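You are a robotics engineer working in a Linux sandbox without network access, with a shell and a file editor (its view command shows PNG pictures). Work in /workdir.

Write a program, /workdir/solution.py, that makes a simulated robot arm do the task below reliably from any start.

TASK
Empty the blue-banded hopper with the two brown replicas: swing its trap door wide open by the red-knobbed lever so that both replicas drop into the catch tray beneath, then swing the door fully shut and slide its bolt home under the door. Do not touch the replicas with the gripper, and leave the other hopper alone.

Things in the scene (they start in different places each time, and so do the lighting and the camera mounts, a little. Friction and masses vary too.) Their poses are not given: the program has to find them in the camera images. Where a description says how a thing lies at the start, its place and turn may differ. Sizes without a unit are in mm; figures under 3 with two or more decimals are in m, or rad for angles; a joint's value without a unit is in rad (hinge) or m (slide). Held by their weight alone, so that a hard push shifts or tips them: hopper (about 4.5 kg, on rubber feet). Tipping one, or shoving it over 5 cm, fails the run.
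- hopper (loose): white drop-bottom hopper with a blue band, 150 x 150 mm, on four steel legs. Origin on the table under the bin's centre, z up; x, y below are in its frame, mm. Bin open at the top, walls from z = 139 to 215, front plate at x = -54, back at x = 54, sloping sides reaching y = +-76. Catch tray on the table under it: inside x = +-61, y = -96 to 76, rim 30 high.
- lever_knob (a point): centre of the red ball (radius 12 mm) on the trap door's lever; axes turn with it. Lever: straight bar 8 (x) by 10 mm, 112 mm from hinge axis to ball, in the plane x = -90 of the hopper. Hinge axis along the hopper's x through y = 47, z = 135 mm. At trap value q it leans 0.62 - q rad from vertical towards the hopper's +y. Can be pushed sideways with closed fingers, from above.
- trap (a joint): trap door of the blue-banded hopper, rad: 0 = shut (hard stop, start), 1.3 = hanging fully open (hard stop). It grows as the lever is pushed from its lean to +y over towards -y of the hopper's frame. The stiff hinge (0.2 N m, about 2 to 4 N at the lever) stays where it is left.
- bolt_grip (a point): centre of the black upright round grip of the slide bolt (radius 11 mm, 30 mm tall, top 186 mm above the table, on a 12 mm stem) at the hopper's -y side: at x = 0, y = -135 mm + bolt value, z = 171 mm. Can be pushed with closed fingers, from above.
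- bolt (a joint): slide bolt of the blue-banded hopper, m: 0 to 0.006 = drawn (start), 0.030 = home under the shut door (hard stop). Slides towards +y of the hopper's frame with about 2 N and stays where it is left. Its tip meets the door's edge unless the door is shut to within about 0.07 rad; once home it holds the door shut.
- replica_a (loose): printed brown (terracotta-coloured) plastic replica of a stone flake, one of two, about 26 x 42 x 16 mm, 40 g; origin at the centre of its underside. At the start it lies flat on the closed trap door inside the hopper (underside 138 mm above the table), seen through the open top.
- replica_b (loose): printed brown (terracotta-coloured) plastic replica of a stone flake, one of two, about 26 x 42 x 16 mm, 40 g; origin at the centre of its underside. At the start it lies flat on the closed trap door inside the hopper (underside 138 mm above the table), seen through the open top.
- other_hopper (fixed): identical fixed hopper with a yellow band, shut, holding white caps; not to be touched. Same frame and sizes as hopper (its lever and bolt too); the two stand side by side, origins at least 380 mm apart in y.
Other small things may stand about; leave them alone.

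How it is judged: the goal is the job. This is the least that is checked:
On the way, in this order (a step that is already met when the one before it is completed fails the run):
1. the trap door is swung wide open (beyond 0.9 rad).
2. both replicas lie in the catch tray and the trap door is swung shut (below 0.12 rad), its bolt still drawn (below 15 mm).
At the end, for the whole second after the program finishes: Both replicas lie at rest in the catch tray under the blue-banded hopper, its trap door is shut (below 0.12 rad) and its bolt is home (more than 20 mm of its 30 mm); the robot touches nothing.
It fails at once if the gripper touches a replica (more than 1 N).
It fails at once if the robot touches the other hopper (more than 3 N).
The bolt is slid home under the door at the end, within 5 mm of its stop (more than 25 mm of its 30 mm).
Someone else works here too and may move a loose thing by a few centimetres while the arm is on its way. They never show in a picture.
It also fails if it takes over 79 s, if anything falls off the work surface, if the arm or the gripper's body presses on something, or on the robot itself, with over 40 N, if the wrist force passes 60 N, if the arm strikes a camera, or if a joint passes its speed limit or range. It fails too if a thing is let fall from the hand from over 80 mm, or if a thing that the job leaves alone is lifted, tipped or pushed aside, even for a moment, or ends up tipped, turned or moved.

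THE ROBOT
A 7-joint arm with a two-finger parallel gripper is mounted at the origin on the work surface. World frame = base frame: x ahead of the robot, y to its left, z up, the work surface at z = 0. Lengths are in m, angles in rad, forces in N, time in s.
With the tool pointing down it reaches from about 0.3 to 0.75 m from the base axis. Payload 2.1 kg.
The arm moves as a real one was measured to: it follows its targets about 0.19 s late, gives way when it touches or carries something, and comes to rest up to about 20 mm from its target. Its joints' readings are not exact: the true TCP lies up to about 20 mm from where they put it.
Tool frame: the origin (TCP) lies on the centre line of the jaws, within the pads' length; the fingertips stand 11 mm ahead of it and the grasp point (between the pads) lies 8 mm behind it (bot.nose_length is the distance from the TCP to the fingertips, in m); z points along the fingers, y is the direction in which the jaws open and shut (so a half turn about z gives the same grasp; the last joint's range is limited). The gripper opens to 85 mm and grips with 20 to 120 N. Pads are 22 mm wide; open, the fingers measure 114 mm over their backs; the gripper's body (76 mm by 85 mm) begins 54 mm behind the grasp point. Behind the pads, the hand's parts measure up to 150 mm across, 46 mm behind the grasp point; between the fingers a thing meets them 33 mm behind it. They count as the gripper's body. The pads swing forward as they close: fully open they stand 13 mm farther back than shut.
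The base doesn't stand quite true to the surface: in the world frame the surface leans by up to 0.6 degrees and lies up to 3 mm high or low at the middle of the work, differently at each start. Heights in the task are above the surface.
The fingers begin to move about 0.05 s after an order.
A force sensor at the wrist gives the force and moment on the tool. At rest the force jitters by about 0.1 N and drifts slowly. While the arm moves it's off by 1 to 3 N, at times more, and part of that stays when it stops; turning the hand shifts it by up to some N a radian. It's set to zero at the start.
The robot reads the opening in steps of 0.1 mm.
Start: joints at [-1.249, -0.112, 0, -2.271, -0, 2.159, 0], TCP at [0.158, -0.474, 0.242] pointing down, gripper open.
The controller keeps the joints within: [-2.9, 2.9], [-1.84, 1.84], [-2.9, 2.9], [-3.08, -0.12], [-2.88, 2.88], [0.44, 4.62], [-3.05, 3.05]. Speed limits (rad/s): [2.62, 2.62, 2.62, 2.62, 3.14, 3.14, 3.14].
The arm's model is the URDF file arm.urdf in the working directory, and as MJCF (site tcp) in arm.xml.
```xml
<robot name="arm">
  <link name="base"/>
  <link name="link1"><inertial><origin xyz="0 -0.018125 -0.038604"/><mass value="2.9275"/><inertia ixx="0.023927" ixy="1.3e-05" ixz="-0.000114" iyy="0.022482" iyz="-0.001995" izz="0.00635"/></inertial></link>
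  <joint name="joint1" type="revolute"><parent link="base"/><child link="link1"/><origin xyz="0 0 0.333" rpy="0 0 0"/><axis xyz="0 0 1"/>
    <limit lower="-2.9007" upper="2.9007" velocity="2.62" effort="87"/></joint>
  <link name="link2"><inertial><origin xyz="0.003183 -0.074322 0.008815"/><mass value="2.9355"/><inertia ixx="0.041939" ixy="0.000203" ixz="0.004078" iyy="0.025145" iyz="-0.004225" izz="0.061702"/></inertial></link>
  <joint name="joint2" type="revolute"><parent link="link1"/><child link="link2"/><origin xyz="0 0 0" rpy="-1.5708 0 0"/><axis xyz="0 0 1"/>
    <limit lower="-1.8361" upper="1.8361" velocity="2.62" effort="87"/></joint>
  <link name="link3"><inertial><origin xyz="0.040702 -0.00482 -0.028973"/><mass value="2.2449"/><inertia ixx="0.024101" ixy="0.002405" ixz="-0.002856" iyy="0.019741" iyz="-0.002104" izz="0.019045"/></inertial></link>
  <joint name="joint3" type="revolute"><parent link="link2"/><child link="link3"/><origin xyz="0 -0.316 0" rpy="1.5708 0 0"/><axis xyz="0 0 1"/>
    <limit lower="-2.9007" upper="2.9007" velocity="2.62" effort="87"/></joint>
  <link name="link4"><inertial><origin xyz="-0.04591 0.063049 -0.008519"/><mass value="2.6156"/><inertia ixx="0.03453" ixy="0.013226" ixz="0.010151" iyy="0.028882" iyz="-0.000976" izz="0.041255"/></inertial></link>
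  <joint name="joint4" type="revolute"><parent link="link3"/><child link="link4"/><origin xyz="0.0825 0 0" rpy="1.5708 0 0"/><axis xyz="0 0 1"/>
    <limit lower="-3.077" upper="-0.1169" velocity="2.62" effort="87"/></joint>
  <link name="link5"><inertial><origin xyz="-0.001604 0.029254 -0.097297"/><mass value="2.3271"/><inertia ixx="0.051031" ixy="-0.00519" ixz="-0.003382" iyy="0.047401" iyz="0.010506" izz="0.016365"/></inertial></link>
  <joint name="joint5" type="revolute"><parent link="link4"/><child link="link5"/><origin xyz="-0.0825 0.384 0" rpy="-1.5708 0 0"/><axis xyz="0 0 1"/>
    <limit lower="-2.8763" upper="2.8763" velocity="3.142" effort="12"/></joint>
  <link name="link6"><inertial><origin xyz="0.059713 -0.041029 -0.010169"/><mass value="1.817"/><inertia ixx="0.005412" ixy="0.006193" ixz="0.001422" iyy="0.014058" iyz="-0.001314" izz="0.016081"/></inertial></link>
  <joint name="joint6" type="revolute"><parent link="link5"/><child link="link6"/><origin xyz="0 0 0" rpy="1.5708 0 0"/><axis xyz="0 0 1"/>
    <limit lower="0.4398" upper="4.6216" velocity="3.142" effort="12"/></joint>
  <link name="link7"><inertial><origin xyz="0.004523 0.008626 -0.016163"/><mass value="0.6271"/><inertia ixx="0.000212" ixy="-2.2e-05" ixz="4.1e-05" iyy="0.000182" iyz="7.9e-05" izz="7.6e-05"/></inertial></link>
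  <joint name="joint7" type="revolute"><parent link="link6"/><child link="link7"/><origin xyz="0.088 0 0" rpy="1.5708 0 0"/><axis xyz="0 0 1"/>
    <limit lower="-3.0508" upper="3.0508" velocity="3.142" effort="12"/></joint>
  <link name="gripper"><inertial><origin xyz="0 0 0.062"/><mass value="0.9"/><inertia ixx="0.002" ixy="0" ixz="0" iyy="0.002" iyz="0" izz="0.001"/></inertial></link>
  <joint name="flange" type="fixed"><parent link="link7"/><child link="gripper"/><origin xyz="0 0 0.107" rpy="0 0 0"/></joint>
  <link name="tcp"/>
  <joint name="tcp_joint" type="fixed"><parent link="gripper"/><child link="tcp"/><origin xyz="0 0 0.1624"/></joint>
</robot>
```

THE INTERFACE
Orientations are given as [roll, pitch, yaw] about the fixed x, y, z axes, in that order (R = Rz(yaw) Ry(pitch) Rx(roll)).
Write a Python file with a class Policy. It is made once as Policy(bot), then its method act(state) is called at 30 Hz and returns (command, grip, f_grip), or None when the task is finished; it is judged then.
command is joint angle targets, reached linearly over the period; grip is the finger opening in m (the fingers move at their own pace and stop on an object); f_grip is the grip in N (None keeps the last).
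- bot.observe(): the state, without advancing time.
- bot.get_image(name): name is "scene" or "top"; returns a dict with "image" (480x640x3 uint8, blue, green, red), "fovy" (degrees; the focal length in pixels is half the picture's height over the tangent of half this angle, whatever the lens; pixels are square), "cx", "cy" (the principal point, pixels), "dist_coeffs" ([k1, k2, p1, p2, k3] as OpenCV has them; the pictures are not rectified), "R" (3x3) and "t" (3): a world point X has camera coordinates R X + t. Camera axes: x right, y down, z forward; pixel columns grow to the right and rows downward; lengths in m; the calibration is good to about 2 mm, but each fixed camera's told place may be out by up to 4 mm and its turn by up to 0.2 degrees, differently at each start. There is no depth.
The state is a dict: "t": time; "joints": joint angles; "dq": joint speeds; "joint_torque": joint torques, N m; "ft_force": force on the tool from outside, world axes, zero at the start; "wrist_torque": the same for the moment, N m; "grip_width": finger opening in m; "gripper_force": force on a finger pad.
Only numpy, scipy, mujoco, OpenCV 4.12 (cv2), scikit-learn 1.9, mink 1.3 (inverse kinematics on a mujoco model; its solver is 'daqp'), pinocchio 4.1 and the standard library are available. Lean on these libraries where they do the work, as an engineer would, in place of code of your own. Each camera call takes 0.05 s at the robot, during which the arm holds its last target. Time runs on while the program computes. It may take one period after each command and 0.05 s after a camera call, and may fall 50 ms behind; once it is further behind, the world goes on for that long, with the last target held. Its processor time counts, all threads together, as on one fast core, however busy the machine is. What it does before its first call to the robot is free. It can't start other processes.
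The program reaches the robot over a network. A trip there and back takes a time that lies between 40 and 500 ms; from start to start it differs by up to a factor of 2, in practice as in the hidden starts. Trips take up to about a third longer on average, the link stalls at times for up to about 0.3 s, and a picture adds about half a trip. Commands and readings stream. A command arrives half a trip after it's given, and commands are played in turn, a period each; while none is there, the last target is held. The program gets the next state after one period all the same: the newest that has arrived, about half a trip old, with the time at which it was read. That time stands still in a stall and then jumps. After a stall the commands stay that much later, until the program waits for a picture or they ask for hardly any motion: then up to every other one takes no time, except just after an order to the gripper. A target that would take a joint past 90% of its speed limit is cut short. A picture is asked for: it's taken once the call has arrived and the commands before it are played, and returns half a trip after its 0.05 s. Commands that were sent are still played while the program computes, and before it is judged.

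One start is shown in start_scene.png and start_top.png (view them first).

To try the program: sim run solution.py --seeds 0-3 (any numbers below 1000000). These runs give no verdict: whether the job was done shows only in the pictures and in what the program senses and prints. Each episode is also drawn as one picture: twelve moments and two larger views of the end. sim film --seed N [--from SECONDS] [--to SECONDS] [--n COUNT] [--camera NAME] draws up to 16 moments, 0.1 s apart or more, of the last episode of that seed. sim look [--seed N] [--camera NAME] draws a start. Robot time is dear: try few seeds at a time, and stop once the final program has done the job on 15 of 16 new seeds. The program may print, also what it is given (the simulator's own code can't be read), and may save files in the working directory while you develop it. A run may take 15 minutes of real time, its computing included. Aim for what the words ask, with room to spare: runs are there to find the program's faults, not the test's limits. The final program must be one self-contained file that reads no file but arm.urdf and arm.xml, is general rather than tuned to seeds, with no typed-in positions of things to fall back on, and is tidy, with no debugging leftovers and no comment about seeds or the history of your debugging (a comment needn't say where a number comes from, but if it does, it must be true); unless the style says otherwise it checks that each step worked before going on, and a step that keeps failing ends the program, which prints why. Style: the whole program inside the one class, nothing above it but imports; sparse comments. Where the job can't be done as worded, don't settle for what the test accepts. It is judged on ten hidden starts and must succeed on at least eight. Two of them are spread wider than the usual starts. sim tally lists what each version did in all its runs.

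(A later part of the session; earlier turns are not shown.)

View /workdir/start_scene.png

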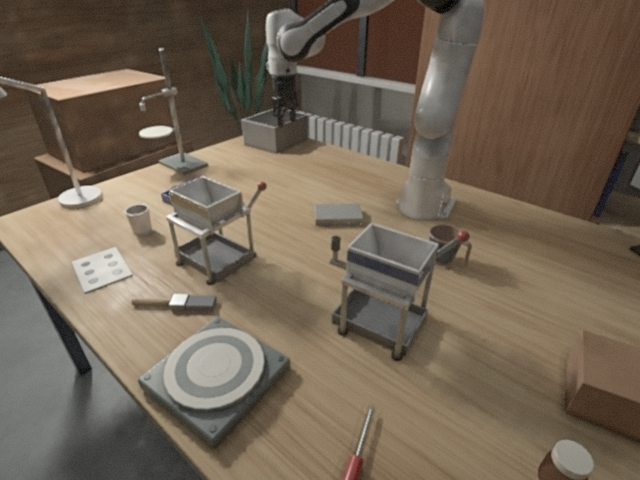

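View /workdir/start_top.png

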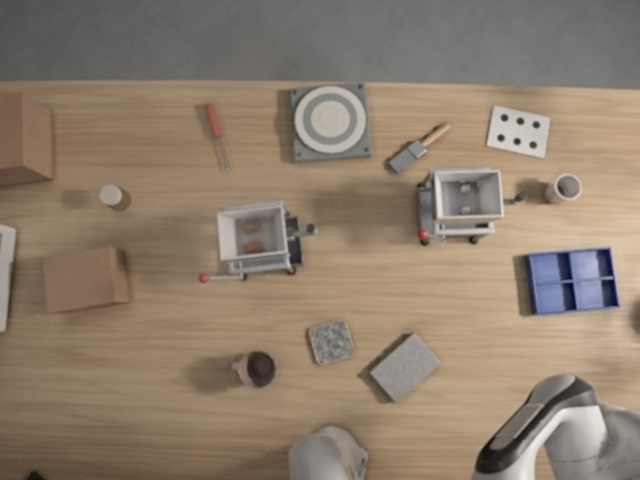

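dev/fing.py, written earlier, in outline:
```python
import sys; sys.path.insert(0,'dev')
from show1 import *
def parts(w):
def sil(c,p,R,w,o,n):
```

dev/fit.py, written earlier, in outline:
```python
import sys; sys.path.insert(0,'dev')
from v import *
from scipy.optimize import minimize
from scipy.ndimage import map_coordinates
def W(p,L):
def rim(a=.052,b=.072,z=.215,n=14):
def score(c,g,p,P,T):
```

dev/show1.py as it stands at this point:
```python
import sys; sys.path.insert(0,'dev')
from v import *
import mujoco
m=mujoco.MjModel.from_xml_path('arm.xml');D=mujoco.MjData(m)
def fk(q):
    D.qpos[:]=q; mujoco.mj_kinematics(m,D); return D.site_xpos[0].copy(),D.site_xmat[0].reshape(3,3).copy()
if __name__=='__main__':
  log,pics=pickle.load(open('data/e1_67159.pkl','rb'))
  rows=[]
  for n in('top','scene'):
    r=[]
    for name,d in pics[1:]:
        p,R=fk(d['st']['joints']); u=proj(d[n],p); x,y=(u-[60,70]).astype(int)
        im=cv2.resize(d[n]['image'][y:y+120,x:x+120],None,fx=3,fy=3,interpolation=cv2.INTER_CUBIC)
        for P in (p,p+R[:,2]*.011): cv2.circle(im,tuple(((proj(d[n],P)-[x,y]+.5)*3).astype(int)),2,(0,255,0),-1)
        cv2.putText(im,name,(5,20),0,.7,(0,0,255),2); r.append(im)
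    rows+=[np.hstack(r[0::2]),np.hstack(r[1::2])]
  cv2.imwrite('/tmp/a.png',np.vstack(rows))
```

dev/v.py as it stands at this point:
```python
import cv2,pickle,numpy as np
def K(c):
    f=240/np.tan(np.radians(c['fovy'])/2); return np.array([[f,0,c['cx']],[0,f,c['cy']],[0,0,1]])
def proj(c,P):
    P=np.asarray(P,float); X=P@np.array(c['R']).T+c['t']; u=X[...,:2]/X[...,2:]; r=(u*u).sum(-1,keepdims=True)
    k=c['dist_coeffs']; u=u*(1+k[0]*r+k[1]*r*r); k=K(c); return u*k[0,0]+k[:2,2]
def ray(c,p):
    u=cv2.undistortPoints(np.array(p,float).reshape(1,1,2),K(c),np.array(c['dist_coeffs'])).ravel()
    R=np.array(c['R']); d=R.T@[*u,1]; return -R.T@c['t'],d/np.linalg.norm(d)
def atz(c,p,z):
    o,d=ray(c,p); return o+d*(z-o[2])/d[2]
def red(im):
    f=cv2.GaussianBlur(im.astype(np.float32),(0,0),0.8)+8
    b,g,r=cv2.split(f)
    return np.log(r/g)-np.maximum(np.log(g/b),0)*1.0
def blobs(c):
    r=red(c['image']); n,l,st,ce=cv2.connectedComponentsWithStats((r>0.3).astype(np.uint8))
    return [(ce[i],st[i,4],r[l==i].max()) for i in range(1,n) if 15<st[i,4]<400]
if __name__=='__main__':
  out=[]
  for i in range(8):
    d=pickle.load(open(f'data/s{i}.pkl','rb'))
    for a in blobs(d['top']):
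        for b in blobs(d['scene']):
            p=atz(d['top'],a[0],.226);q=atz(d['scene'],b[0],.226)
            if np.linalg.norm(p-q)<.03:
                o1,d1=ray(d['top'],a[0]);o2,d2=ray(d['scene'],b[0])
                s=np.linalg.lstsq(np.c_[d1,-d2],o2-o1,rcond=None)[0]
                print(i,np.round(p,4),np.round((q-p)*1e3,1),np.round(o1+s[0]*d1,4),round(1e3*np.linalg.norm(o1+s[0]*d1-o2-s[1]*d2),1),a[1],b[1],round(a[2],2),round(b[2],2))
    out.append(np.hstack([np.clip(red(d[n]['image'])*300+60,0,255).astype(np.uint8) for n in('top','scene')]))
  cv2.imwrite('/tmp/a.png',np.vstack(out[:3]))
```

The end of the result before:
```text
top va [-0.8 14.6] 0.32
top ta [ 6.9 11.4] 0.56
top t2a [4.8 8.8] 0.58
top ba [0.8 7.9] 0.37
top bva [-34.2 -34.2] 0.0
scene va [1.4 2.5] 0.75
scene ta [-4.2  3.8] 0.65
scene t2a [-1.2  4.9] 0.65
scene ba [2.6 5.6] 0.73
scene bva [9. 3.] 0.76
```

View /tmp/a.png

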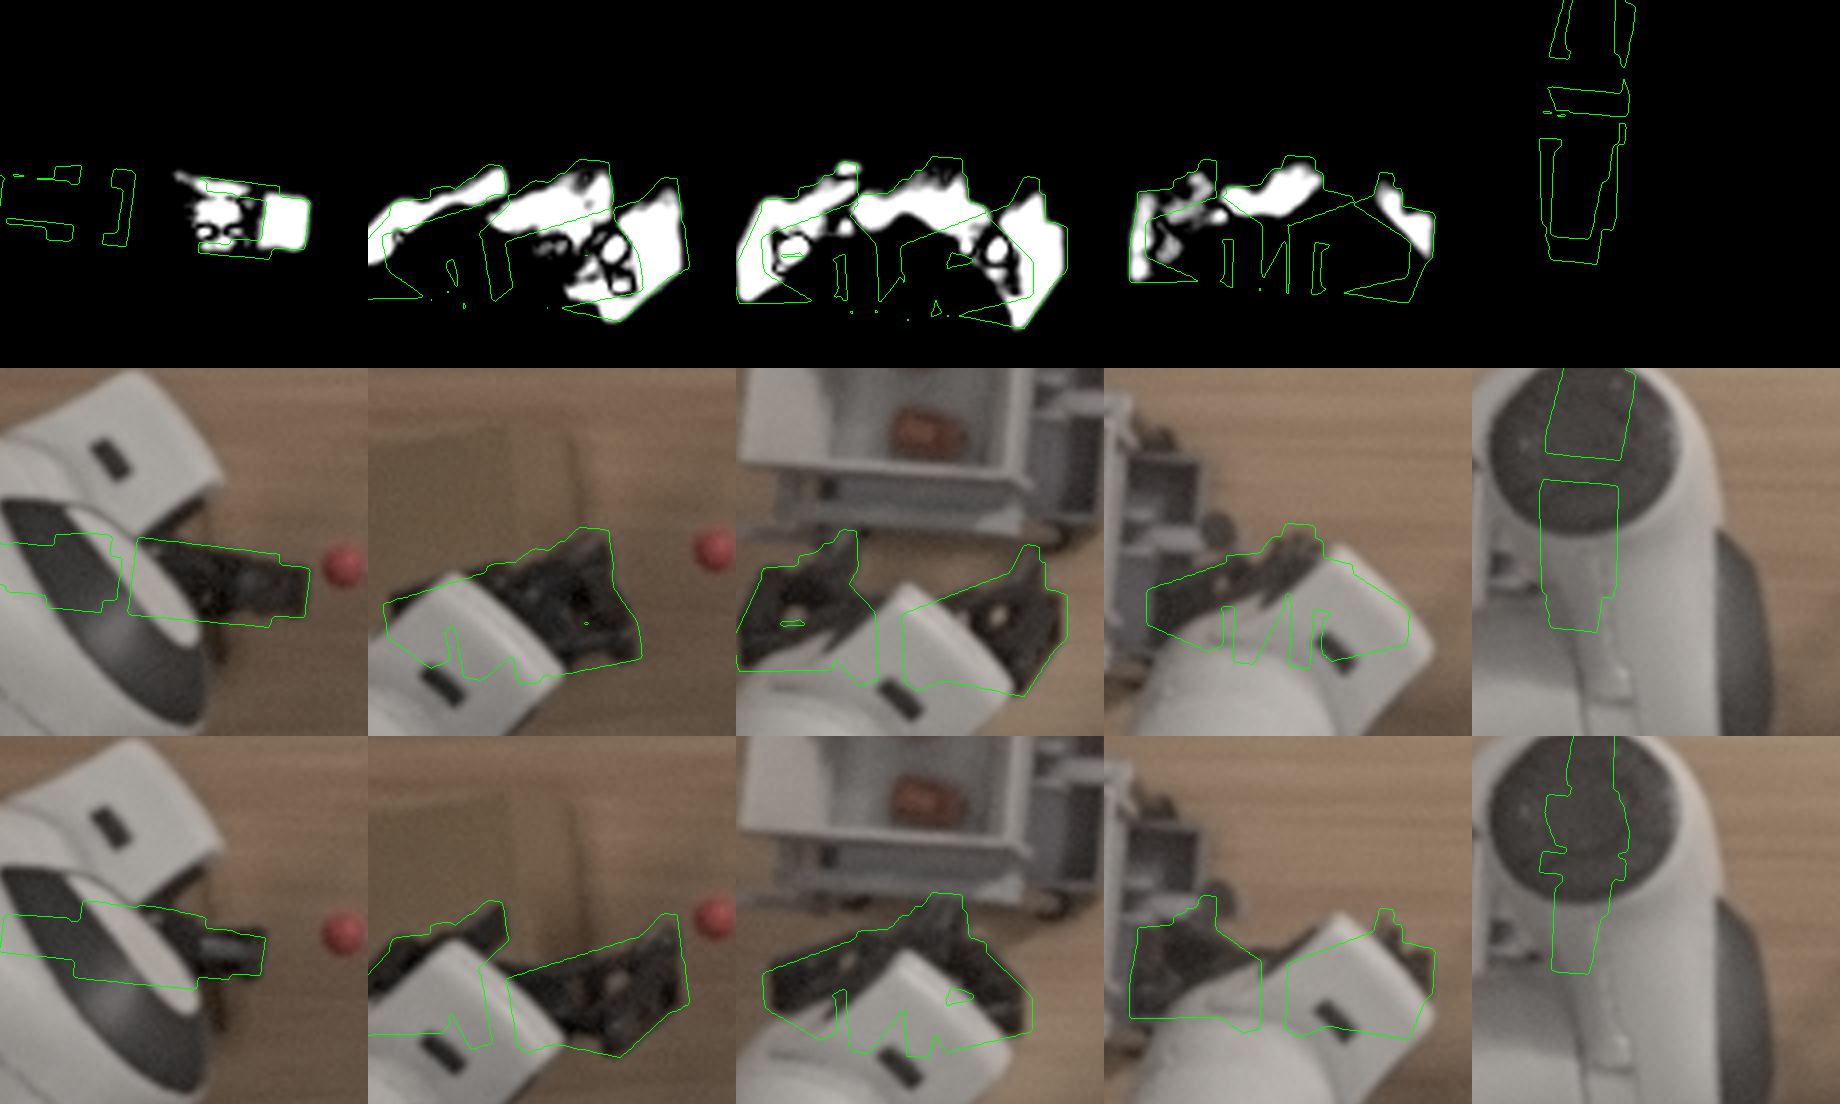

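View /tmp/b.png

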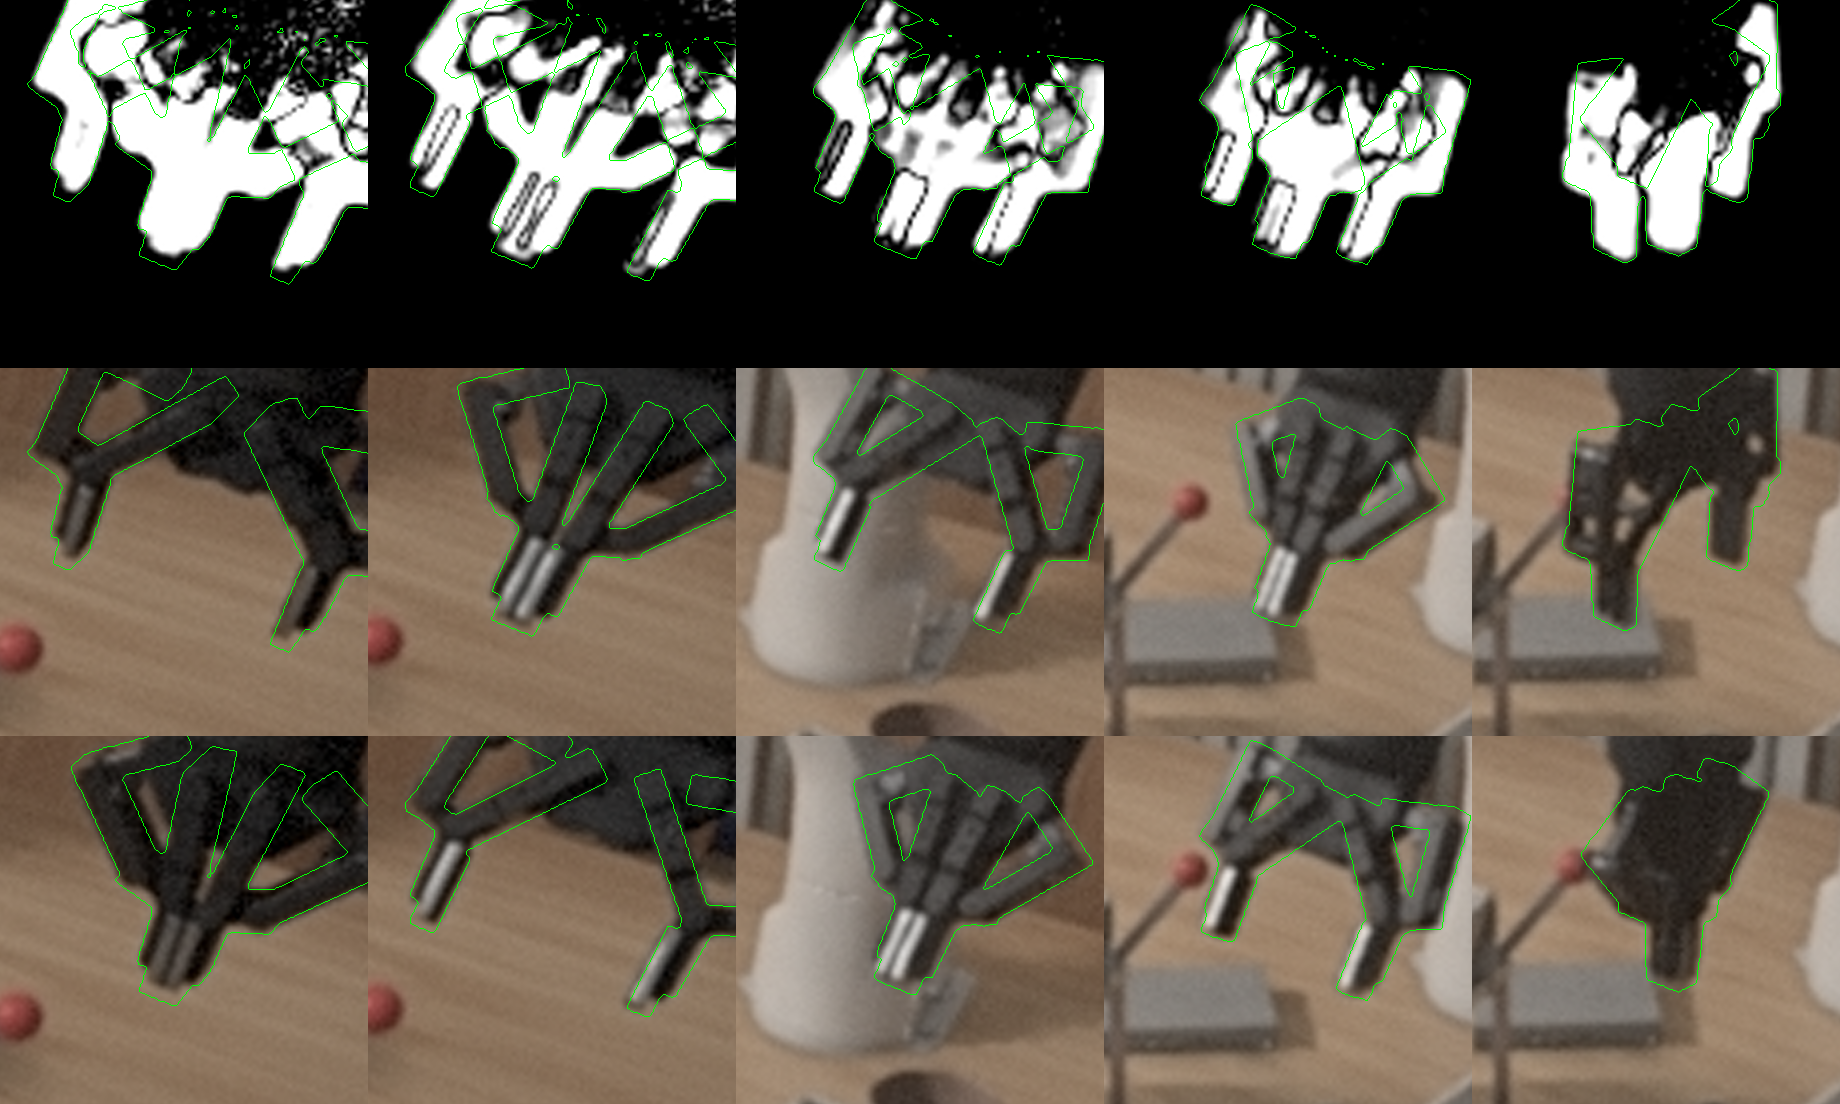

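```bash
cd /workdir; cat > dev/off.py <<'E'
import sys; sys.path.insert(0,'dev')
from fing import *
import fit
log,pics=pickle.load(open('data/e1_67159.pkl','rb'))
A=[];y=[]
for k,n in enumerate(('top','scene')):
    for (name,a),(_,b) in zip(pics[1::2],pics[2::2]):
        q=a['st']['joints'];p,R=fk(q); sh,v=find(a[n],b[n],p,R,a['st']['grip_width'],b['st']['grip_width'])
        if v<.2: continue
        z=(np.array(a[n]['R'])@p+a[n]['t'])[2]; s=z/K(a[n])[0,0]*1e3
        def pt(q): p,R=fk(q); return proj(a[n],p-.035*R[:,2])
        J=np.array([(pt(q+1e-5*e)-pt(q))/1e-5 for e in np.eye(7)]).T*s
        E=np.zeros((2,4));E[:,2*k:2*k+2]=np.eye(2)
        A.append(np.c_[J,E]);y.append(sh*s)
A=np.vstack(A);y=np.hstack(y)
for sg in(.005,.01,.02):
    P=np.diag([sg**2]*7+[9]*4); x=P@A.T@np.linalg.solve(A@P@A.T+np.eye(len(y)),y); print(x.round(4),'\n',(y-A@x).round(1))
P,T=fit.rim()
for name,d in pics:
    g=np.log(cv2.GaussianBlur(d['scene']['image'][...,0].astype(np.float32),(0,0),.7)+10)
    print(name,max((round(fit.score(d['scene'],g,np.array([.507+dx,.263+dy,-.05]),P,T),2),round(dx,3),round(dy,3)) for dx in np.arange(-.03,.03,.002) for dy in np.arange(-.03,.03,.002)),d['scene']['image'].mean((0,1)).round(1),d['top']['image'][:60].mean((0,1)).round(1))
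E
python dev/off.py
```

```text
[ 3.5000e-03  1.2000e-03  6.5000e-03 -7.6000e-03  1.5300e-02 -1.5200e-02
  0.0000e+00  1.9119e+00  2.6968e+00 -1.6901e+00  3.9720e-01] 
 [-2.7  0.9  1.3  0.7  1.2 -0.1  0.4 -1.2  0.2  0.7 -1.   0.9 -0.6  0.2
 -0.1 -0.1  1.3 -1.7]
[ 1.5000e-03  2.0000e-03  7.6000e-03 -7.2000e-03  2.3600e-02 -1.7800e-02
  0.0000e+00  1.2657e+00  2.2197e+00 -1.5322e+00  4.9700e-02] 
 [-1.9  0.3  0.9  0.8  1.   0.1  0.2 -0.9 -0.4  0.9 -0.1  0.8 -0.2  0.1
  0.4  0.   0.2 -1.8]
[-1.7000e-03  2.3000e-03  1.0000e-02 -8.0000e-03  2.8500e-02 -1.7000e-02
  0.0000e+00  8.8540e-01  1.9979e+00 -1.3903e+00 -3.0190e-01] 
 [-1.5  0.2  0.6  0.8  1.   0.1 -0.  -0.8 -0.6  0.9  0.2  0.7 -0.1  0.
  0.6  0.2 -0.3 -1.8]
start (np.float32(0.43), np.float64(0.0), np.float64(0.0)) [ 91.4 107.6 125.2] [45.6 50.6 54. ]
va (np.float32(0.42), np.float64(0.0), np.float64(0.0)) [ 92.8 108.2 124.5] [46.4 51.3 54.9]
vb (np.float32(0.43), np.float64(0.0), np.float64(0.0)) [ 92.8 108.  124.4] [46.3 51.3 54.8]
ta (np.float32(0.42), np.float64(0.0), np.float64(0.0)) [ 92.7 108.2 124.9] [46.1 51.1 54.6]
tb (np.float32(0.42), np.float64(0.0), np.float64(0.0)) [ 92.9 108.3 125. ] [46.1 51.1 54.6]
t2a (np.float32(0.43), np.float64(0.0), np.float64(0.0)) [ 92.1 108.  125.3] [45.7 50.6 54.1]
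t2b (np.float32(0.43), np.float64(0.0), np.float64(0.0)) [ 92.  107.9 125.2] [45.5 50.5 54. ]
ba (np.float32(0.43), np.float64(0.0), np.float64(0.0)) [ 92.1 108.3 126.1] [45.8 50.8 54.3]
bb (np.float32(0.43), np.float64(0.0), np.float64(0.0)) [ 92.2 108.4 126.2] [45.9 50.8 54.3]
bva (np.float32(0.41), np.float64(0.0), np.float64(0.0)) [ 91.6 107.8 125.3] [45.9 50.9 54.4]
bvb (np.float32(0.43), np.float64(0.0), np.float64(0.0)) [ 91.5 107.7 125.2] [46.  50.9 54.4]
```

```bash
cd /workdir; cat > dev/idk.py <<'E'
import sys; sys.path.insert(0,'dev')
from show1 import *
log,pics=pickle.load(open('data/e1_67159.pkl','rb'))
np.set_printoptions(precision=2,suppress=True,linewidth=150)
t=np.array([l[0]['t'] for l in log]);c=np.array([l[1] for l in log])
for name,a in pics[1::2]:
    st=a['st'];q=st['joints'];i=np.searchsorted(t,st['t']-.1); e=c[i]-q
    D.qpos[:]=q;D.qvel[:]=0;mujoco.mj_forward(m,D);J=np.zeros((6,7));mujoco.mj_jacSite(m,D,J[:3],J[3:],0)
    print(name,'tau-g',st['joint_torque']-D.qfrc_bias)
    for kx in(0,400,750):
        K=np.diag([40,30,50,25,35,25,10.])+J.T@np.diag([kx]*3+[15*(kx>0)]*3)@J; print('    ',kx,K@e, np.diag(np.linalg.inv(J[:3]@np.linalg.inv(K)@J[:3].T)))
E
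python dev/idk.py
```

```text
va tau-g [ 0.55 -1.16 -0.62  2.5  -0.11 -0.24 -0.36]
     0 [ 0.55  0.3  -0.71  0.84 -0.   -0.62 -0.15] [137.84 143.91  82.43]
     400 [ 0.72 -1.58 -0.55  2.86 -0.14  0.1  -0.38] [573.88 581.58 499.62]
     750 [ 0.66 -3.24 -0.6   4.64 -0.16  0.76 -0.38] [923.88 931.58 849.62]
ta tau-g [ 0.39 -3.17 -0.69  0.98 -0.96  1.09  0.35]
     0 [ 0.46 -0.82 -0.65 -0.5  -0.79  0.57  0.21] [202.94 166.15  92.85]
     400 [ 0.49 -3.74 -0.62  2.08 -1.19  1.36  0.36] [613.46 610.05 512.4 ]
     750 [ 0.48 -5.84 -0.64  3.88 -1.42  1.68  0.36] [963.46 960.05 862.4 ]
t2a tau-g [-0.76 -2.16  0.05  1.12  0.79  1.2  -0.37]
     0 [-0.68 -0.73  0.41 -0.27  0.8   0.63 -0.33] [465.45 162.01 163.91]
     400 [-0.25 -2.6   0.79  2.01  0.66  1.66 -0.37] [871.78 603.65 600.75]
     750 [-0.1  -3.92  0.99  3.68  0.56  2.16 -0.37] [1221.78  953.65  950.75]
ba tau-g [-0.77 -0.97 -0.02  2.7   0.91  1.34 -0.35]
     0 [-0.52  0.22  0.41  0.39  0.87  0.55 -0.31] [519.82 105.47 189.66]
     400 [-0.42 -2.24  0.49  4.27  0.8   2.34 -0.37] [926.23 539.22 630.4 ]
     750 [-0.47 -4.05  0.45  7.34  0.79  3.53 -0.37] [1276.23  889.22  980.4 ]
bva tau-g [ 0.51 -0.82  0.59  2.41 -0.7  -0.29 -0.36]
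     0 [ 0.03  0.21  0.14  0.72 -0.45 -0.63 -0.09] [237.87  88.94 131.87]
     400 [ 0.22 -1.32  0.35  2.66 -0.78  0.   -0.39] [681.22 506.08 551.29]
     750 [ 0.12 -2.72  0.25  4.4  -0.81  0.61 -0.39] [1031.22  856.08  901.29]
```

```bash
cd /workdir; cat > solution.py <<'E'
from collections import deque

import cv2
import mink
import mujoco
import numpy as np
from scipy.optimize import least_squares
from scipy.spatial.transform import Rotation, Slerp


class Policy:
    """Empties and bolts the hopper, pushing lever and bolt with nearly shut fingers as a fork."""

    DT = 1 / 30
    TRIES = 3
    TIME_LIMIT = 76.0

    # Hopper frame, m and rad.
    RIM = (0.052, 0.072, 0.215)
    HINGE = np.array([-0.090, 0.047, 0.135])
    LEVER = 0.112
    LEAN = 0.62
    TRAP_OPEN = 1.3
    BOLT_Y = -0.135
    BOLT_HOME = 0.030
    BOLT_TOP = 0.186
    HOVER = 0.290

    OPEN = 0.085
    FORK = 0.012
    REACH = 0.021  # from the fingers' centre line to the centre of a knob seated in the fork
    STANDOFF = 0.020
    STOP_FORCE = 5.5
    JAM_FORCE = 9.0

    class Failure(Exception):
        pass

    def __init__(self, bot):
        cv2.setNumThreads(1)
        self.bot = bot
        self.model = mujoco.MjModel.from_xml_path("arm.xml")
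        self.data = mujoco.MjData(self.model)
        self.config = mink.Configuration(self.model)
        self.tool_task = mink.FrameTask("tcp", "site", 1.0, 0.3, lm_damping=1e-4)
        self.posture_task = mink.PostureTask(self.model, [0, 0, 0.02, 0, 0, 0, 0])
        self.posture_task.set_target(np.zeros(7))
        self.limits = [mink.ConfigurationLimit(self.model, min_distance_from_limits=0.06)]
        self.grip = self.OPEN
        self.calibration = np.zeros(10)  # seven joint offsets, then a shift of the base
        self.sightings = []
        self.pixel_shift = {"top": np.zeros(2), "scene": np.zeros(2)}
        self.trap_bias = {}
        self.trim = np.zeros(3)
        self.trail = deque(maxlen=24)
        self.forces = deque(maxlen=4)
        self.job = self.run()

    def act(self, state):
        self.state = state
        self.forces.append(np.array(state["ft_force"]))
        try:
            if state["t"] > self.TIME_LIMIT:
                raise self.Failure("out of time")
            return next(self.job), self.grip, 40.0
        except self.Failure as why:
            print(f"Stopped: {why}")
        except StopIteration:
            print("Done: hopper empty, door shut, bolt home")
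        return None

    # ---- the job ----

    def run(self):
        self.config.update(np.array(self.state["joints"]))
        self.goal, self.turn = self.tip()
        self.find_hopper()
        yield from self.glide([*self.goal[:2], self.HOVER + 0.04])
        yield from self.retry("the fingers were not seen by both cameras", self.calibrate)
        yield from self.retry("the replicas stay in the hopper", self.empty)
        yield from self.retry("the bolt does not go home", self.lock)

    def retry(self, complaint, step, *args):
        for _ in range(self.TRIES):
            if (yield from step(*args)):
                return
            print(f"{self.state['t']:.1f} s: {complaint}")
        raise self.Failure(complaint)

    def calibrate(self):
        yield from self.stand_back()
        return (yield from self.sight_fingers("scene", "top"))

    def empty(self):
        self.grip = self.OPEN
        yield from self.glide(self.above(self.lever_path(0.0, 1)[0]), self.fork_turn())
        yield from self.sight_fingers("scene")
        yield from self.retry("the door does not open", self.open_door)
        yield from self.retry("the door does not shut", self.shut_door)
        return self.brown_share(self.views["top"], self.hopper) < 0.03

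    def open_door(self):
        yield from self.push(self.lever_path(self.trap, 1))
        yield from self.glide(self.above(self.lever_path(self.TRAP_OPEN, -1)[0]))
        self.look("scene")
        return self.trap > self.TRAP_OPEN - 0.15

    def shut_door(self):
        yield from self.push(self.lever_path(self.trap, -1))
        yield from self.stand_back()
        self.look("scene", "top")
        return self.trap < 0.045

    def lock(self):
        if self.trap >= 0.045:
            yield from self.retry("the door does not shut", self.shut_door)
        start = np.array([0, self.BOLT_Y - self.REACH - self.STANDOFF, 0.163])
        path = np.linspace(start, start + [0, self.STANDOFF + self.BOLT_HOME, 0], 30)
        self.grip = self.OPEN
        yield from self.glide(self.above(start), self.fork_turn())
        yield from self.sight_fingers("scene")
        shortfall = yield from self.push(path)
        yield from self.stand_back()
        self.look("scene", "top")
        return shortfall is not None and abs(shortfall) < 0.008 and self.trap < 0.08

    # ---- geometry ----

    @staticmethod
    def place(pose, points):
        """Hopper-frame points in the world; poses (..., 3) of x, y, yaw broadcast against them."""
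        x, y, yaw = np.moveaxis(np.asarray(pose), -1, 0)
        u, v, w = np.moveaxis(np.asarray(points), -1, 0)
        c, s = np.cos(yaw), np.sin(yaw)
        return np.stack(np.broadcast_arrays(x + c * u - s * v, y + s * u + c * v, w), -1)

    def knob(self, trap):
        lean = self.LEAN - np.asarray(trap)
        return self.HINGE + self.LEVER * np.stack([0 * lean, np.sin(lean), np.cos(lean)], -1)

    def lever_path(self, trap, sense):
        """Fingertip path that opens (sense 1) or shuts (-1) the door; the ball rolls down the fork."""
        traps = np.linspace(trap, self.TRAP_OPEN if sense > 0 else 0.0, 60)
        path = self.knob(traps) + [0, sense * self.REACH, 0]
        path[:, 2] -= 0.016 + 0.007 * sense * (self.LEAN - traps)
        return np.vstack([path[0] + [0, sense * self.STANDOFF, 0], path])

    def above(self, point):
        return self.place(self.hopper, [point[0], point[1], self.HOVER])

    def fork_turn(self):
        """Fingers down, jaws across the pushes, turned the way that suits the last joint."""
        x, y, yaw = self.hopper
        quarter = np.copysign(np.pi / 2, np.sin(np.arctan2(y, x) - yaw))
        return Rotation.from_euler("xyz", [np.pi, 0, yaw + quarter]).as_matrix()

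    def tip_at(self, joints, calibration):
        self.data.qpos[:] = joints + calibration[:7]
        mujoco.mj_kinematics(self.model, self.data)
        turn = self.data.site_xmat[0].reshape(3, 3).copy()
        return self.data.site_xpos[0] + self.bot.nose_length * turn[:, 2] + calibration[7:], turn

    def tip(self):
        return self.tip_at(self.state["joints"], self.calibration)

    # ---- motion ----

    def command(self, goal, turn, gain=1.5, free_axis=None):
        """Joint targets for a fingertip goal, with an integral trim against sag and friction."""
        self.goal, self.turn = goal, turn
        self.trail.append(goal)
        # The arm runs late, so it is compared with the nearest of its recent goals.
        errors = np.array(self.trail) - self.tip()[0]
        error = errors[np.argmin(np.linalg.norm(errors, axis=1))]
        if free_axis is not None:
            error = error - free_axis * (error @ free_axis)
        self.trim += gain * self.DT * np.clip(error, -0.01, 0.01)
        self.trim = np.clip(self.trim, -0.025, 0.025)
        tcp = goal + self.trim - self.calibration[7:] - self.bot.nose_length * turn[:, 2]
        self.tool_task.set_target(mink.SE3.from_rotation_and_translation(mink.SO3.from_matrix(turn), tcp))
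        for _ in range(2):
            step = mink.solve_ik(self.config, [self.tool_task, self.posture_task], 1.0, "daqp", 1e-4,
                                 limits=self.limits)
            self.config.integrate_inplace(step, 1.0)
        return self.config.q - self.calibration[:7]

    def glide(self, goal, turn=None, speed=0.25):
        """Smooth move, interpolated in cylinder coordinates about the base."""
        turn = self.turn if turn is None else turn
        a, b = (np.array([np.hypot(p[0], p[1]), np.arctan2(p[1], p[0]), p[2]]) for p in (self.goal, goal))
        turns = Rotation.from_matrix([self.turn, turn])
        length = np.linalg.norm((b - a) * [1, max(a[0], b[0]), 1])
        duration = max(length / speed, (turns[0].inv() * turns[1]).magnitude(), 4 * np.sqrt(length * 0.3))
        u = np.linspace(0, 1, int(duration / self.DT) + 2)[1:]
        u = (1 - np.cos(np.pi * u)) / 2
        for share, matrix in zip(u, Slerp([0, 1], turns)(u).as_matrix()):
            radius, bearing, z = a + (b - a) * share
            point = np.array([radius * np.cos(bearing), radius * np.sin(bearing), z])
            yield self.command(point, matrix, gain=1.5 if length < 0.15 else 0.3)

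    def hold(self, duration, gain=1.5):
        for _ in range(round(duration / self.DT)):
            yield self.command(self.goal, self.turn, gain)

    def settle(self):
        """Holds the targets until arm and fingers are at rest."""
        yield from self.hold(0.4, gain=0)
        for _ in range(60):
            if np.abs(self.state["dq"]).max() < 0.015 and abs(self.state["grip_width"] - self.grip) < 0.002:
                return
            yield self.command(self.goal, self.turn, gain=0)

    def stand_back(self):
        """Goes where both cameras see the hopper and the fingers, tilted out from under the wrist."""
        x, y = self.hopper[0] - 0.125, self.hopper[1]
        z = self.HOVER + 0.02 + 0.6 * max(0.0, 0.40 - np.hypot(x, y))
        eye = self.views["top"]["eye"]
        tilt = 0.5 + np.arctan2(x - eye[0], eye[2] - z)
        yield from self.glide([x, y, z], Rotation.from_euler("xyz", [np.pi, -tilt, 0]).as_matrix())
        yield from self.hold(0.3)

    def force(self):
        return np.mean(self.forces, axis=0)

    def push(self, path):
        """Pushes along a hopper-frame path to a hard stop and lifts off again.

        Returns how far short of the path's end the stop was felt, or None if it was not.
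        """
        pose, shortfall = self.hopper.copy(), None
        self.grip = self.FORK
        yield from self.glide(self.above(path[0]), self.fork_turn())
        yield from self.hold(0.4)
        if (yield from self.lower(self.place(pose, path[0]))):
            self.look("scene")
            if np.linalg.norm(self.place(self.hopper, path[0]) - self.place(pose, path[0])) < 0.006:
                shortfall = yield from self.press(self.place(self.hopper, path), np.sign(path[1, 1] - path[0, 1]))
        yield from self.glide([*self.goal[:2], self.HOVER])
        return shortfall

    def lower(self, goal):
        tare = self.force()
        for joints in self.glide(goal, speed=0.07):
            if np.linalg.norm(self.force() - tare) > self.STOP_FORCE:
                return False
            yield joints
        yield from self.hold(0.6)
        yield from self.settle()
        return np.linalg.norm(self.force() - tare) < 3.0

    def press(self, path, sign):
        axis = sign * self.place([0, 0, self.hopper[2]], [0, 1, 0])
        end = path[-1]
        path = np.vstack([path, end + 0.035 * axis])
        marks = np.r_[0, np.cumsum(np.linalg.norm(np.diff(path, axis=0), axis=1))]
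        tare, trim = self.force(), self.trim.copy()
        travel, shortfall = 0.0, None
        while travel < marks[-1]:
            resistance = (tare - self.force()) @ axis
            left = (end - self.tip()[0]) @ axis
            if resistance > (self.STOP_FORCE if left < 0.012 else self.JAM_FORCE):
                shortfall = left
                break
            travel += self.DT * np.clip(min(marks[-2] - travel, travel + 0.005) * 2.5, 0.012, 0.045)
            point = np.array([np.interp(travel, marks, column) for column in path.T])
            yield self.command(point, self.turn, free_axis=axis)
        self.goal, self.trim = self.goal - 0.006 * axis, trim
        yield from self.glide(self.tip()[0] - 0.018 * axis)
        return shortfall

    # ---- vision ----

    def snap(self, name):
        shot = self.bot.get_image(name)
        self.state = self.bot.observe()
        image = cv2.GaussianBlur(shot["image"].astype(np.float32), (0, 0), 0.7)
        blue, green, red = cv2.split(cv2.log(image + 10))
        R, t = np.array(shot["R"]), np.array(shot["t"])
        return dict(name=name, image=image, light=blue, red=red - green - np.maximum(green - blue, 0),
                    R=R, t=t, eye=-R.T @ t, dist=np.array(shot["dist_coeffs"], float),
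                    focal=image.shape[0] / 2 / np.tan(np.radians(shot["fovy"]) / 2),
                    centre=np.array([shot["cx"], shot["cy"]]))

    def project(self, view, points):
        seen = points @ view["R"].T + view["t"]
        x, y = seen[..., 0] / seen[..., 2], seen[..., 1] / seen[..., 2]
        k1, k2, p1, p2, k3 = view["dist"]
        r2 = x * x + y * y
        scale = 1 + r2 * (k1 + r2 * (k2 + r2 * k3)) + 2 * (p1 * y + p2 * x)
        pixels = np.stack([x * scale + p2 * r2, y * scale + p1 * r2], -1) * view["focal"]
        return pixels + view["centre"] + self.pixel_shift[view["name"]]

    def unproject(self, view, pixel, z):
        flat = (pixel - view["centre"] - self.pixel_shift[view["name"]]) / view["focal"]
        ray = view["R"].T @ np.r_[cv2.undistortPoints(flat.reshape(1, 1, 2), np.eye(3), view["dist"]).ravel(), 1]
        return view["eye"] + ray * (z - view["eye"][2]) / ray[2]

    @staticmethod
    def sample(image, pixels):
        grid = pixels.reshape(len(pixels), -1, 2).astype(np.float32)
        values = cv2.remap(image, grid, None, cv2.INTER_LINEAR, borderMode=cv2.BORDER_REPLICATE)
        return values.reshape(pixels.shape[:-1])

    @staticmethod
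    def grid(*axes):
        return np.stack(np.meshgrid(*axes, indexing="ij"), -1).reshape(-1, len(axes))

    def rim_score(self, view, poses, count=14):
        """How much the bin's rim, drawn at each pose, looks like a thin bright line."""
        corners = np.array([[1, 1, 1], [1, -1, 1], [-1, -1, 1], [-1, 1, 1]]) * self.RIM
        start = self.project(view, self.place(poses[:, None], corners))[:, :, None]
        edge = np.roll(start, 1, axis=1) - start
        pixels = start + edge * np.linspace(0.08, 0.92, count)[:, None]
        side = edge[..., ::-1] * [2.2, -2.2] / np.linalg.norm(edge, axis=-1, keepdims=True)
        line, left, right = (self.sample(view["light"], pixels + k * side) for k in (0, 1, -1))
        return (np.tanh((line - left) / 0.3) + np.tanh((line - right) / 0.3)).mean(axis=(1, 2)) / 2

    def fit_rim(self, views, pose, reach=0.0, swing=0.0):
        stages = [(reach, 0.003, swing, 0.04, 6), (0.003, 0.001, 0.036, 0.012, 14), (0.001, 0.00033, 0.012, 0.004, 14)]
        for reach, step, swing, swing_step, count in stages:
            shifts = step * np.arange(-round(reach / step), round(reach / step) + 1)
            swings = swing_step * np.arange(-round(swing / swing_step), round(swing / swing_step) + 1)
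            poses = pose + self.grid(shifts, shifts, swings)
            scores = np.mean([self.rim_score(view, poses, count) for view in views], axis=0)
            pose = poses[np.argmax(scores)]
        return pose, scores.max()

    @staticmethod
    def red_spots(view):
        contrast = cv2.GaussianBlur(view["red"], (0, 0), 2.0) - cv2.blur(view["red"], (25, 25))
        peaks = (contrast == cv2.dilate(contrast, np.ones((9, 9)))) & (contrast > 0.12)
        spots = []
        for row, column in np.argwhere(peaks):
            patch = cv2.getRectSubPix(view["red"], (17, 17), (float(column), float(row)))
            level = (patch.max() + np.percentile(patch, 20)) / 2
            moments = cv2.moments(np.clip(patch - level, 0, 0.1))
            spots.append(np.array([moments["m10"], moments["m01"]]) / moments["m00"] + [column - 8, row - 8])
        return np.reshape(spots, (-1, 2))

    def brown_share(self, view, pose):
        """The share of the door, seen through the bin's top, that the replicas cover."""
        floor = self.grid(np.linspace(-0.045, 0.045, 30), np.linspace(-0.04, 0.04, 30), [0.148])
        red = self.sample(view["red"], self.project(view, self.place(pose, floor)))
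        return np.mean(red > np.median(red) + 0.1)

    def find_hopper(self):
        self.views = {name: self.snap(name) for name in ("top", "scene")}
        top, scene = self.views.values()
        yaws = self.grid([0], [0], np.arange(-np.pi, np.pi, 0.02))
        found = []
        for spot in self.red_spots(top):
            ball = self.unproject(top, spot, self.knob(0.0)[2])
            poses = yaws + (ball - self.place(yaws, self.knob(0.0))) * [1, 1, 0]
            pose, score = self.fit_rim([top], poses[np.argmax(self.rim_score(top, poses))])
            if score > 0.2 and self.brown_share(top, pose) > 0.05:
                found.append((score, pose))
        if not found:
            raise self.Failure("no hopper with brown replicas is in view")
        pose = max(found, key=lambda entry: entry[0])[1]
        # The scene camera is registered to the top one at the rim, so their errors cancel near it.
        apparent = self.fit_rim([scene], pose, 0.03)[0]
        centres = self.project(scene, self.place([apparent, pose], [0, 0, self.RIM[2]]))
        self.pixel_shift["scene"] = centres[0] - centres[1]
        self.hopper, self.trap = self.fit_rim([top, scene], pose)[0], 0.0
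        for name, view in self.views.items():
            self.rim_level = getattr(self, "rim_level", {})
            self.rim_level[name] = self.rim_score(view, self.hopper[None])[0]
            self.trap_bias[name] = self.read_trap(view) or 0.0

    def read_trap(self, view):
        traps = np.arange(-0.2, self.TRAP_OPEN + 0.2, 0.004)
        arc = self.project(view, self.place(self.hopper, self.knob(traps)))
        misses = np.linalg.norm(arc[:, None] - self.red_spots(view), axis=-1).min(axis=1, initial=np.inf)
        return traps[np.argmin(misses)] if misses.min() < 4 else None

    def look(self, *names):
        """Takes new pictures and updates the hopper's pose and the door's angle from them."""
        views = [self.snap(name) for name in names]
        self.views.update(zip(names, views))
        level = np.mean([self.rim_level[name] for name in names])
        pose, score = self.fit_rim(views, self.hopper)
        if score < 0.8 * level:
            pose, score = self.fit_rim(views, self.hopper, 0.06, 0.28)
        if score < 0.45 * level:
            raise self.Failure("the hopper is lost from view")
        self.hopper = pose
        readings = {view["name"]: self.read_trap(view) for view in views}
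        traps = [trap - self.trap_bias[name] for name, trap in readings.items() if trap is not None]
        if traps:
            self.trap = float(np.clip(np.mean(traps), 0, self.TRAP_OPEN))

    @staticmethod
    def finger_boxes(width):
        """Corners of boxes that stand for the fingers' links, in tool axes from the shut fingertips."""
        root, crank = np.array([0.0132, -0.1017]), np.array([0.0306, -0.1077])
        swing = np.arcsin((width / 2 - 0.0057) / 0.0575)
        knuckle = root + 0.0575 * np.array([np.sin(swing), np.cos(swing)])
        elbow = crank + 0.0321 * np.array([np.cos(0.51 - swing), np.sin(0.51 - swing)])
        heel = knuckle + [0.018, -0.0065]
        links = [(knuckle + [-0.0035, 0.011], knuckle + [-0.0035, 0.0405], 0.004, 0.011),
                 (knuckle + [0.002, 0.003], knuckle + [0.001, 0.028], 0.005, 0.008),
                 (root, knuckle, 0.005, 0.018), (knuckle, heel, 0.005, 0.012),
                 (heel, elbow, 0.005, 0.009), (elbow, crank, 0.005, 0.009)]
        boxes = []
        for a, b, radius, depth in links:
            along = (b - a) / np.linalg.norm(b - a) * radius
            across = along[::-1] * [1, -1]
            outline = [a - along + across, a - along - across, b + along + across, b + along - across]
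            boxes += [[[x, side * y, z] for x in (depth, -depth) for y, z in outline] for side in (1, -1)]
        return np.array(boxes)

    def match_fingers(self, views, widths, size=120, margin=20):
        """Pixel offset of the fingers from their expected place, by what changes as they move."""
        tip, turn = self.tip()
        middle = np.round(self.project(views[0], tip - 0.035 * turn[:, 2]))
        shapes = []
        for width in widths:
            canvas = np.zeros((4 * size, 4 * size), np.float32)
            for box in self.project(views[0], tip + self.finger_boxes(width) @ turn.T):
                corners = np.round((box - middle + size / 2 + 0.5) * 4 - 0.5).astype(np.int32)
                cv2.fillConvexPoly(canvas, cv2.convexHull(corners), 1.0)
            shapes.append(cv2.resize(canvas, (size, size), interpolation=cv2.INTER_AREA))
        changed, covered = np.abs(shapes[0] - shapes[1]), np.maximum(*shapes)
        template = changed - (cv2.dilate(covered, np.ones((9, 9))) - covered)
        a, b = (cv2.getRectSubPix(view["image"], (size + 2 * margin,) * 2, tuple(middle - 0.5)) for view in views)
        change = np.clip((np.abs(a - b).max(axis=2) / (np.maximum(a, b).max(axis=2) + 20) - 0.08) * 4, 0, 1)
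        scores = cv2.matchTemplate(change, template, cv2.TM_CCORR) / changed.sum()
        _, score, _, peak = cv2.minMaxLoc(cv2.resize(scores, None, fx=5, fy=5, interpolation=cv2.INTER_CUBIC))
        return (np.array(peak) + 0.5) / 5 - 0.5 - margin, score

    def sight_fingers(self, *names):
        """Finds the true fingers in the pictures and refits the joint offsets to all sightings."""
        pictures, widths = [], []
        for self.grip in (self.OPEN, self.FORK):
            yield from self.settle()
            self.look(*names)
            pictures.append(dict(self.views))
            widths.append(self.state["grip_width"])
        joints, seen = np.array(self.state["joints"]), 0

        def pixel(view, joints, calibration):
            tip, turn = self.tip_at(joints, calibration)
            return self.project(view, tip - 0.04 * turn[:, 2])

        for name in names:
            offset, score = self.match_fingers([views[name] for views in pictures], widths)
            if score > 0.3:
                view = self.views[name]
                self.sightings.append((view, joints, pixel(view, joints, self.calibration) + offset))
                seen += 1
        spread = np.array([0.005, 0.005, 0.006, 0.008, 0.015, 0.015, 0.015, 0.005, 0.005, 0.005])

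        def residuals(x):
            return np.concatenate([x] + [(pixel(view, q, x * spread) - at) / 0.6 for view, q, at in self.sightings])

        before, old = self.tip()[0], self.calibration
        self.calibration = least_squares(residuals, old / spread).x * spread
        self.goal = self.goal + self.tip()[0] - before
        self.config.update(self.config.q + self.calibration[:7] - old[:7])
        self.trail.clear()
        return seen == len(names)
E
cat > dev/wrap.py <<'E'


Base = Policy
import pickle, time
class Policy(Base):
    def __init__(s,bot):
        s.log=[]; s.shots=[]; s.notes=[]
        class B:
            nose_length=bot.nose_length
            observe=staticmethod(bot.observe)
            def get_image(_,n):
                d=bot.get_image(n); s.shots.append((n,d,bot.observe(),getattr(s,'hopper',None))); return d
        Base.__init__(s,B())
    def say(s,*a):
        print('%5.1f'%s.state['t'],*[np.round(x,4) if isinstance(x,(np.ndarray,float,np.floating)) else x for x in a])
    def act(s,st):
        r=Base.act(s,st)
        if r is None:
            k=int(s.shots[0][1]['image'].sum())%100000
            pickle.dump(dict(log=s.log,shots=s.shots,shift=s.pixel_shift,hopper=getattr(s,'hopper',None),cal=s.calibration,sight=[({k:v for k,v in a.items() if k not in('image','light','red')},b,c) for a,b,c in s.sightings]),open('data/r_%d.pkl'%k,'wb')); print('saved',k,'cal',np.round(s.calibration*1e3,1))
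        else: s.log.append((st,r[0],s.goal.copy(),s.tip()[0],s.trim.copy(),s.hopper.copy()))
        return r
    def find_hopper(s):
        r=Base.find_hopper(s); s.say('found',s.hopper,s.pixel_shift['scene'].round(1),{k:round(float(v),2) for k,v in s.rim_level.items()},{k:round(float(v),3) for k,v in s.trap_bias.items()},'brown',s.brown_share(s.views['top'],s.hopper)); return r
    def look(s,*n):
        h=s.hopper.copy(); r=Base.look(s,*n)
        if len(n)>1 or np.abs((s.hopper-h)*[1,1,.1]).max()>.0015 or s.trap>.03: s.say('look',n,'moved',((s.hopper-h)*1e3).round(1),'trap',s.trap,[round(float(s.rim_score(s.views[k],s.hopper[None])[0]),2) for k in n],*(('brown',s.brown_share(s.views['top'],s.hopper)) if 'top' in n else ()))
        return r
    def match_fingers(s,v,w):
        r=Base.match_fingers(s,v,w); s.say('fingers',v[0]['name'],r[0].round(1),round(r[1],2)); return r
    def push(s,*a):
        r=yield from Base.push(s,*a); s.say('push ->',r); return r
E
cat > dev/go.sh <<'E'
#!/bin/bash
cd /workdir; cat solution.py dev/wrap.py > dev/traced.py; sim run dev/traced.py --seeds $1
E
chmod +x dev/go.sh
cat > dev/offl.py <<'E'
import sys,pickle,time,numpy as np; sys.path.insert(0,'.')
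from solution import Policy
for i in range(8):
    d=pickle.load(open(f'data/s{i}.pkl','rb'))
    class B:
        nose_length=.011
        def observe(s): return d['st']
        def get_image(s,n): return d[n]
    p=Policy(B()); t=time.process_time(); p.find_hopper(); t1=time.process_time()-t
    h=p.hopper.copy(); p.hopper=h+[.03,-.025,.12]; t=time.process_time(); p.look('scene')
    print(i,h.round(4),p.pixel_shift['scene'].round(1),p.trap_bias,round(p.brown_share(p.views['top'],h),2),round(t1,2),((p.hopper-h)*1e3).round(1),round(p.trap,3),round(time.process_time()-t,2),len(p.red_spots(p.views['top'])))
E
python dev/offl.py
```

```text
0 [ 0.4799  0.2775 -0.1936] [ 0.9 -5.3] {'top': np.float64(-0.04399999999999987), 'scene': np.float64(0.00400000000000017)} 0.2 0.04 [-0.3 -0.3  4. ] 0.0 0.06 4
1 [ 0.5936 -0.1316  0.1824] [-3.   1.6] {'top': np.float64(0.012000000000000177), 'scene': np.float64(0.008000000000000174)} 0.2 0.06 [-0.3  0.   8. ] 0.0 0.08 8
2 [ 0.5588  0.1288 -0.1616] [2.4 0.2] {'top': np.float64(-0.023999999999999855), 'scene': np.float64(-0.003999999999999837)} 0.25 0.05 [ 0.  0. 12.] 0.0 0.07 6
3 [ 0.53   -0.2964  0.0344] [0.6 1.4] {'top': np.float64(-0.011999999999999844), 'scene': np.float64(-0.015999999999999848)} 0.23 0.04 [-0.3  0.   0. ] 0.0 0.06 4
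4 [ 0.6533  0.0927 -0.1656] [ 0.7 -0.9] {'top': np.float64(-0.023999999999999855), 'scene': np.float64(0.00400000000000017)} 0.19 0.05 [ 0.  -0.3  8. ] 0.0 0.07 6
5 [ 0.5322 -0.2733 -0.0896] [-2.2  0.6] {'top': np.float64(0.012000000000000177), 'scene': np.float64(-0.003999999999999837)} 0.23 0.05 [ 0.  -0.3 12. ] 0.0 0.07 7
6 [ 0.5052  0.2634 -0.0496] [-0.6  0.3] {'top': np.float64(-0.035999999999999865), 'scene': np.float64(-0.003999999999999837)} 0.2 0.04 [0. 0. 0.] 0.0 0.06 4
7 [ 0.664  -0.1769 -0.1056] [ 0.8 -0.1] {'top': np.float64(-0.011999999999999844), 'scene': np.float64(1.6653345369377348e-16)} 0.21 0.04 [0. 0. 4.] 0.0 0.05 4
```

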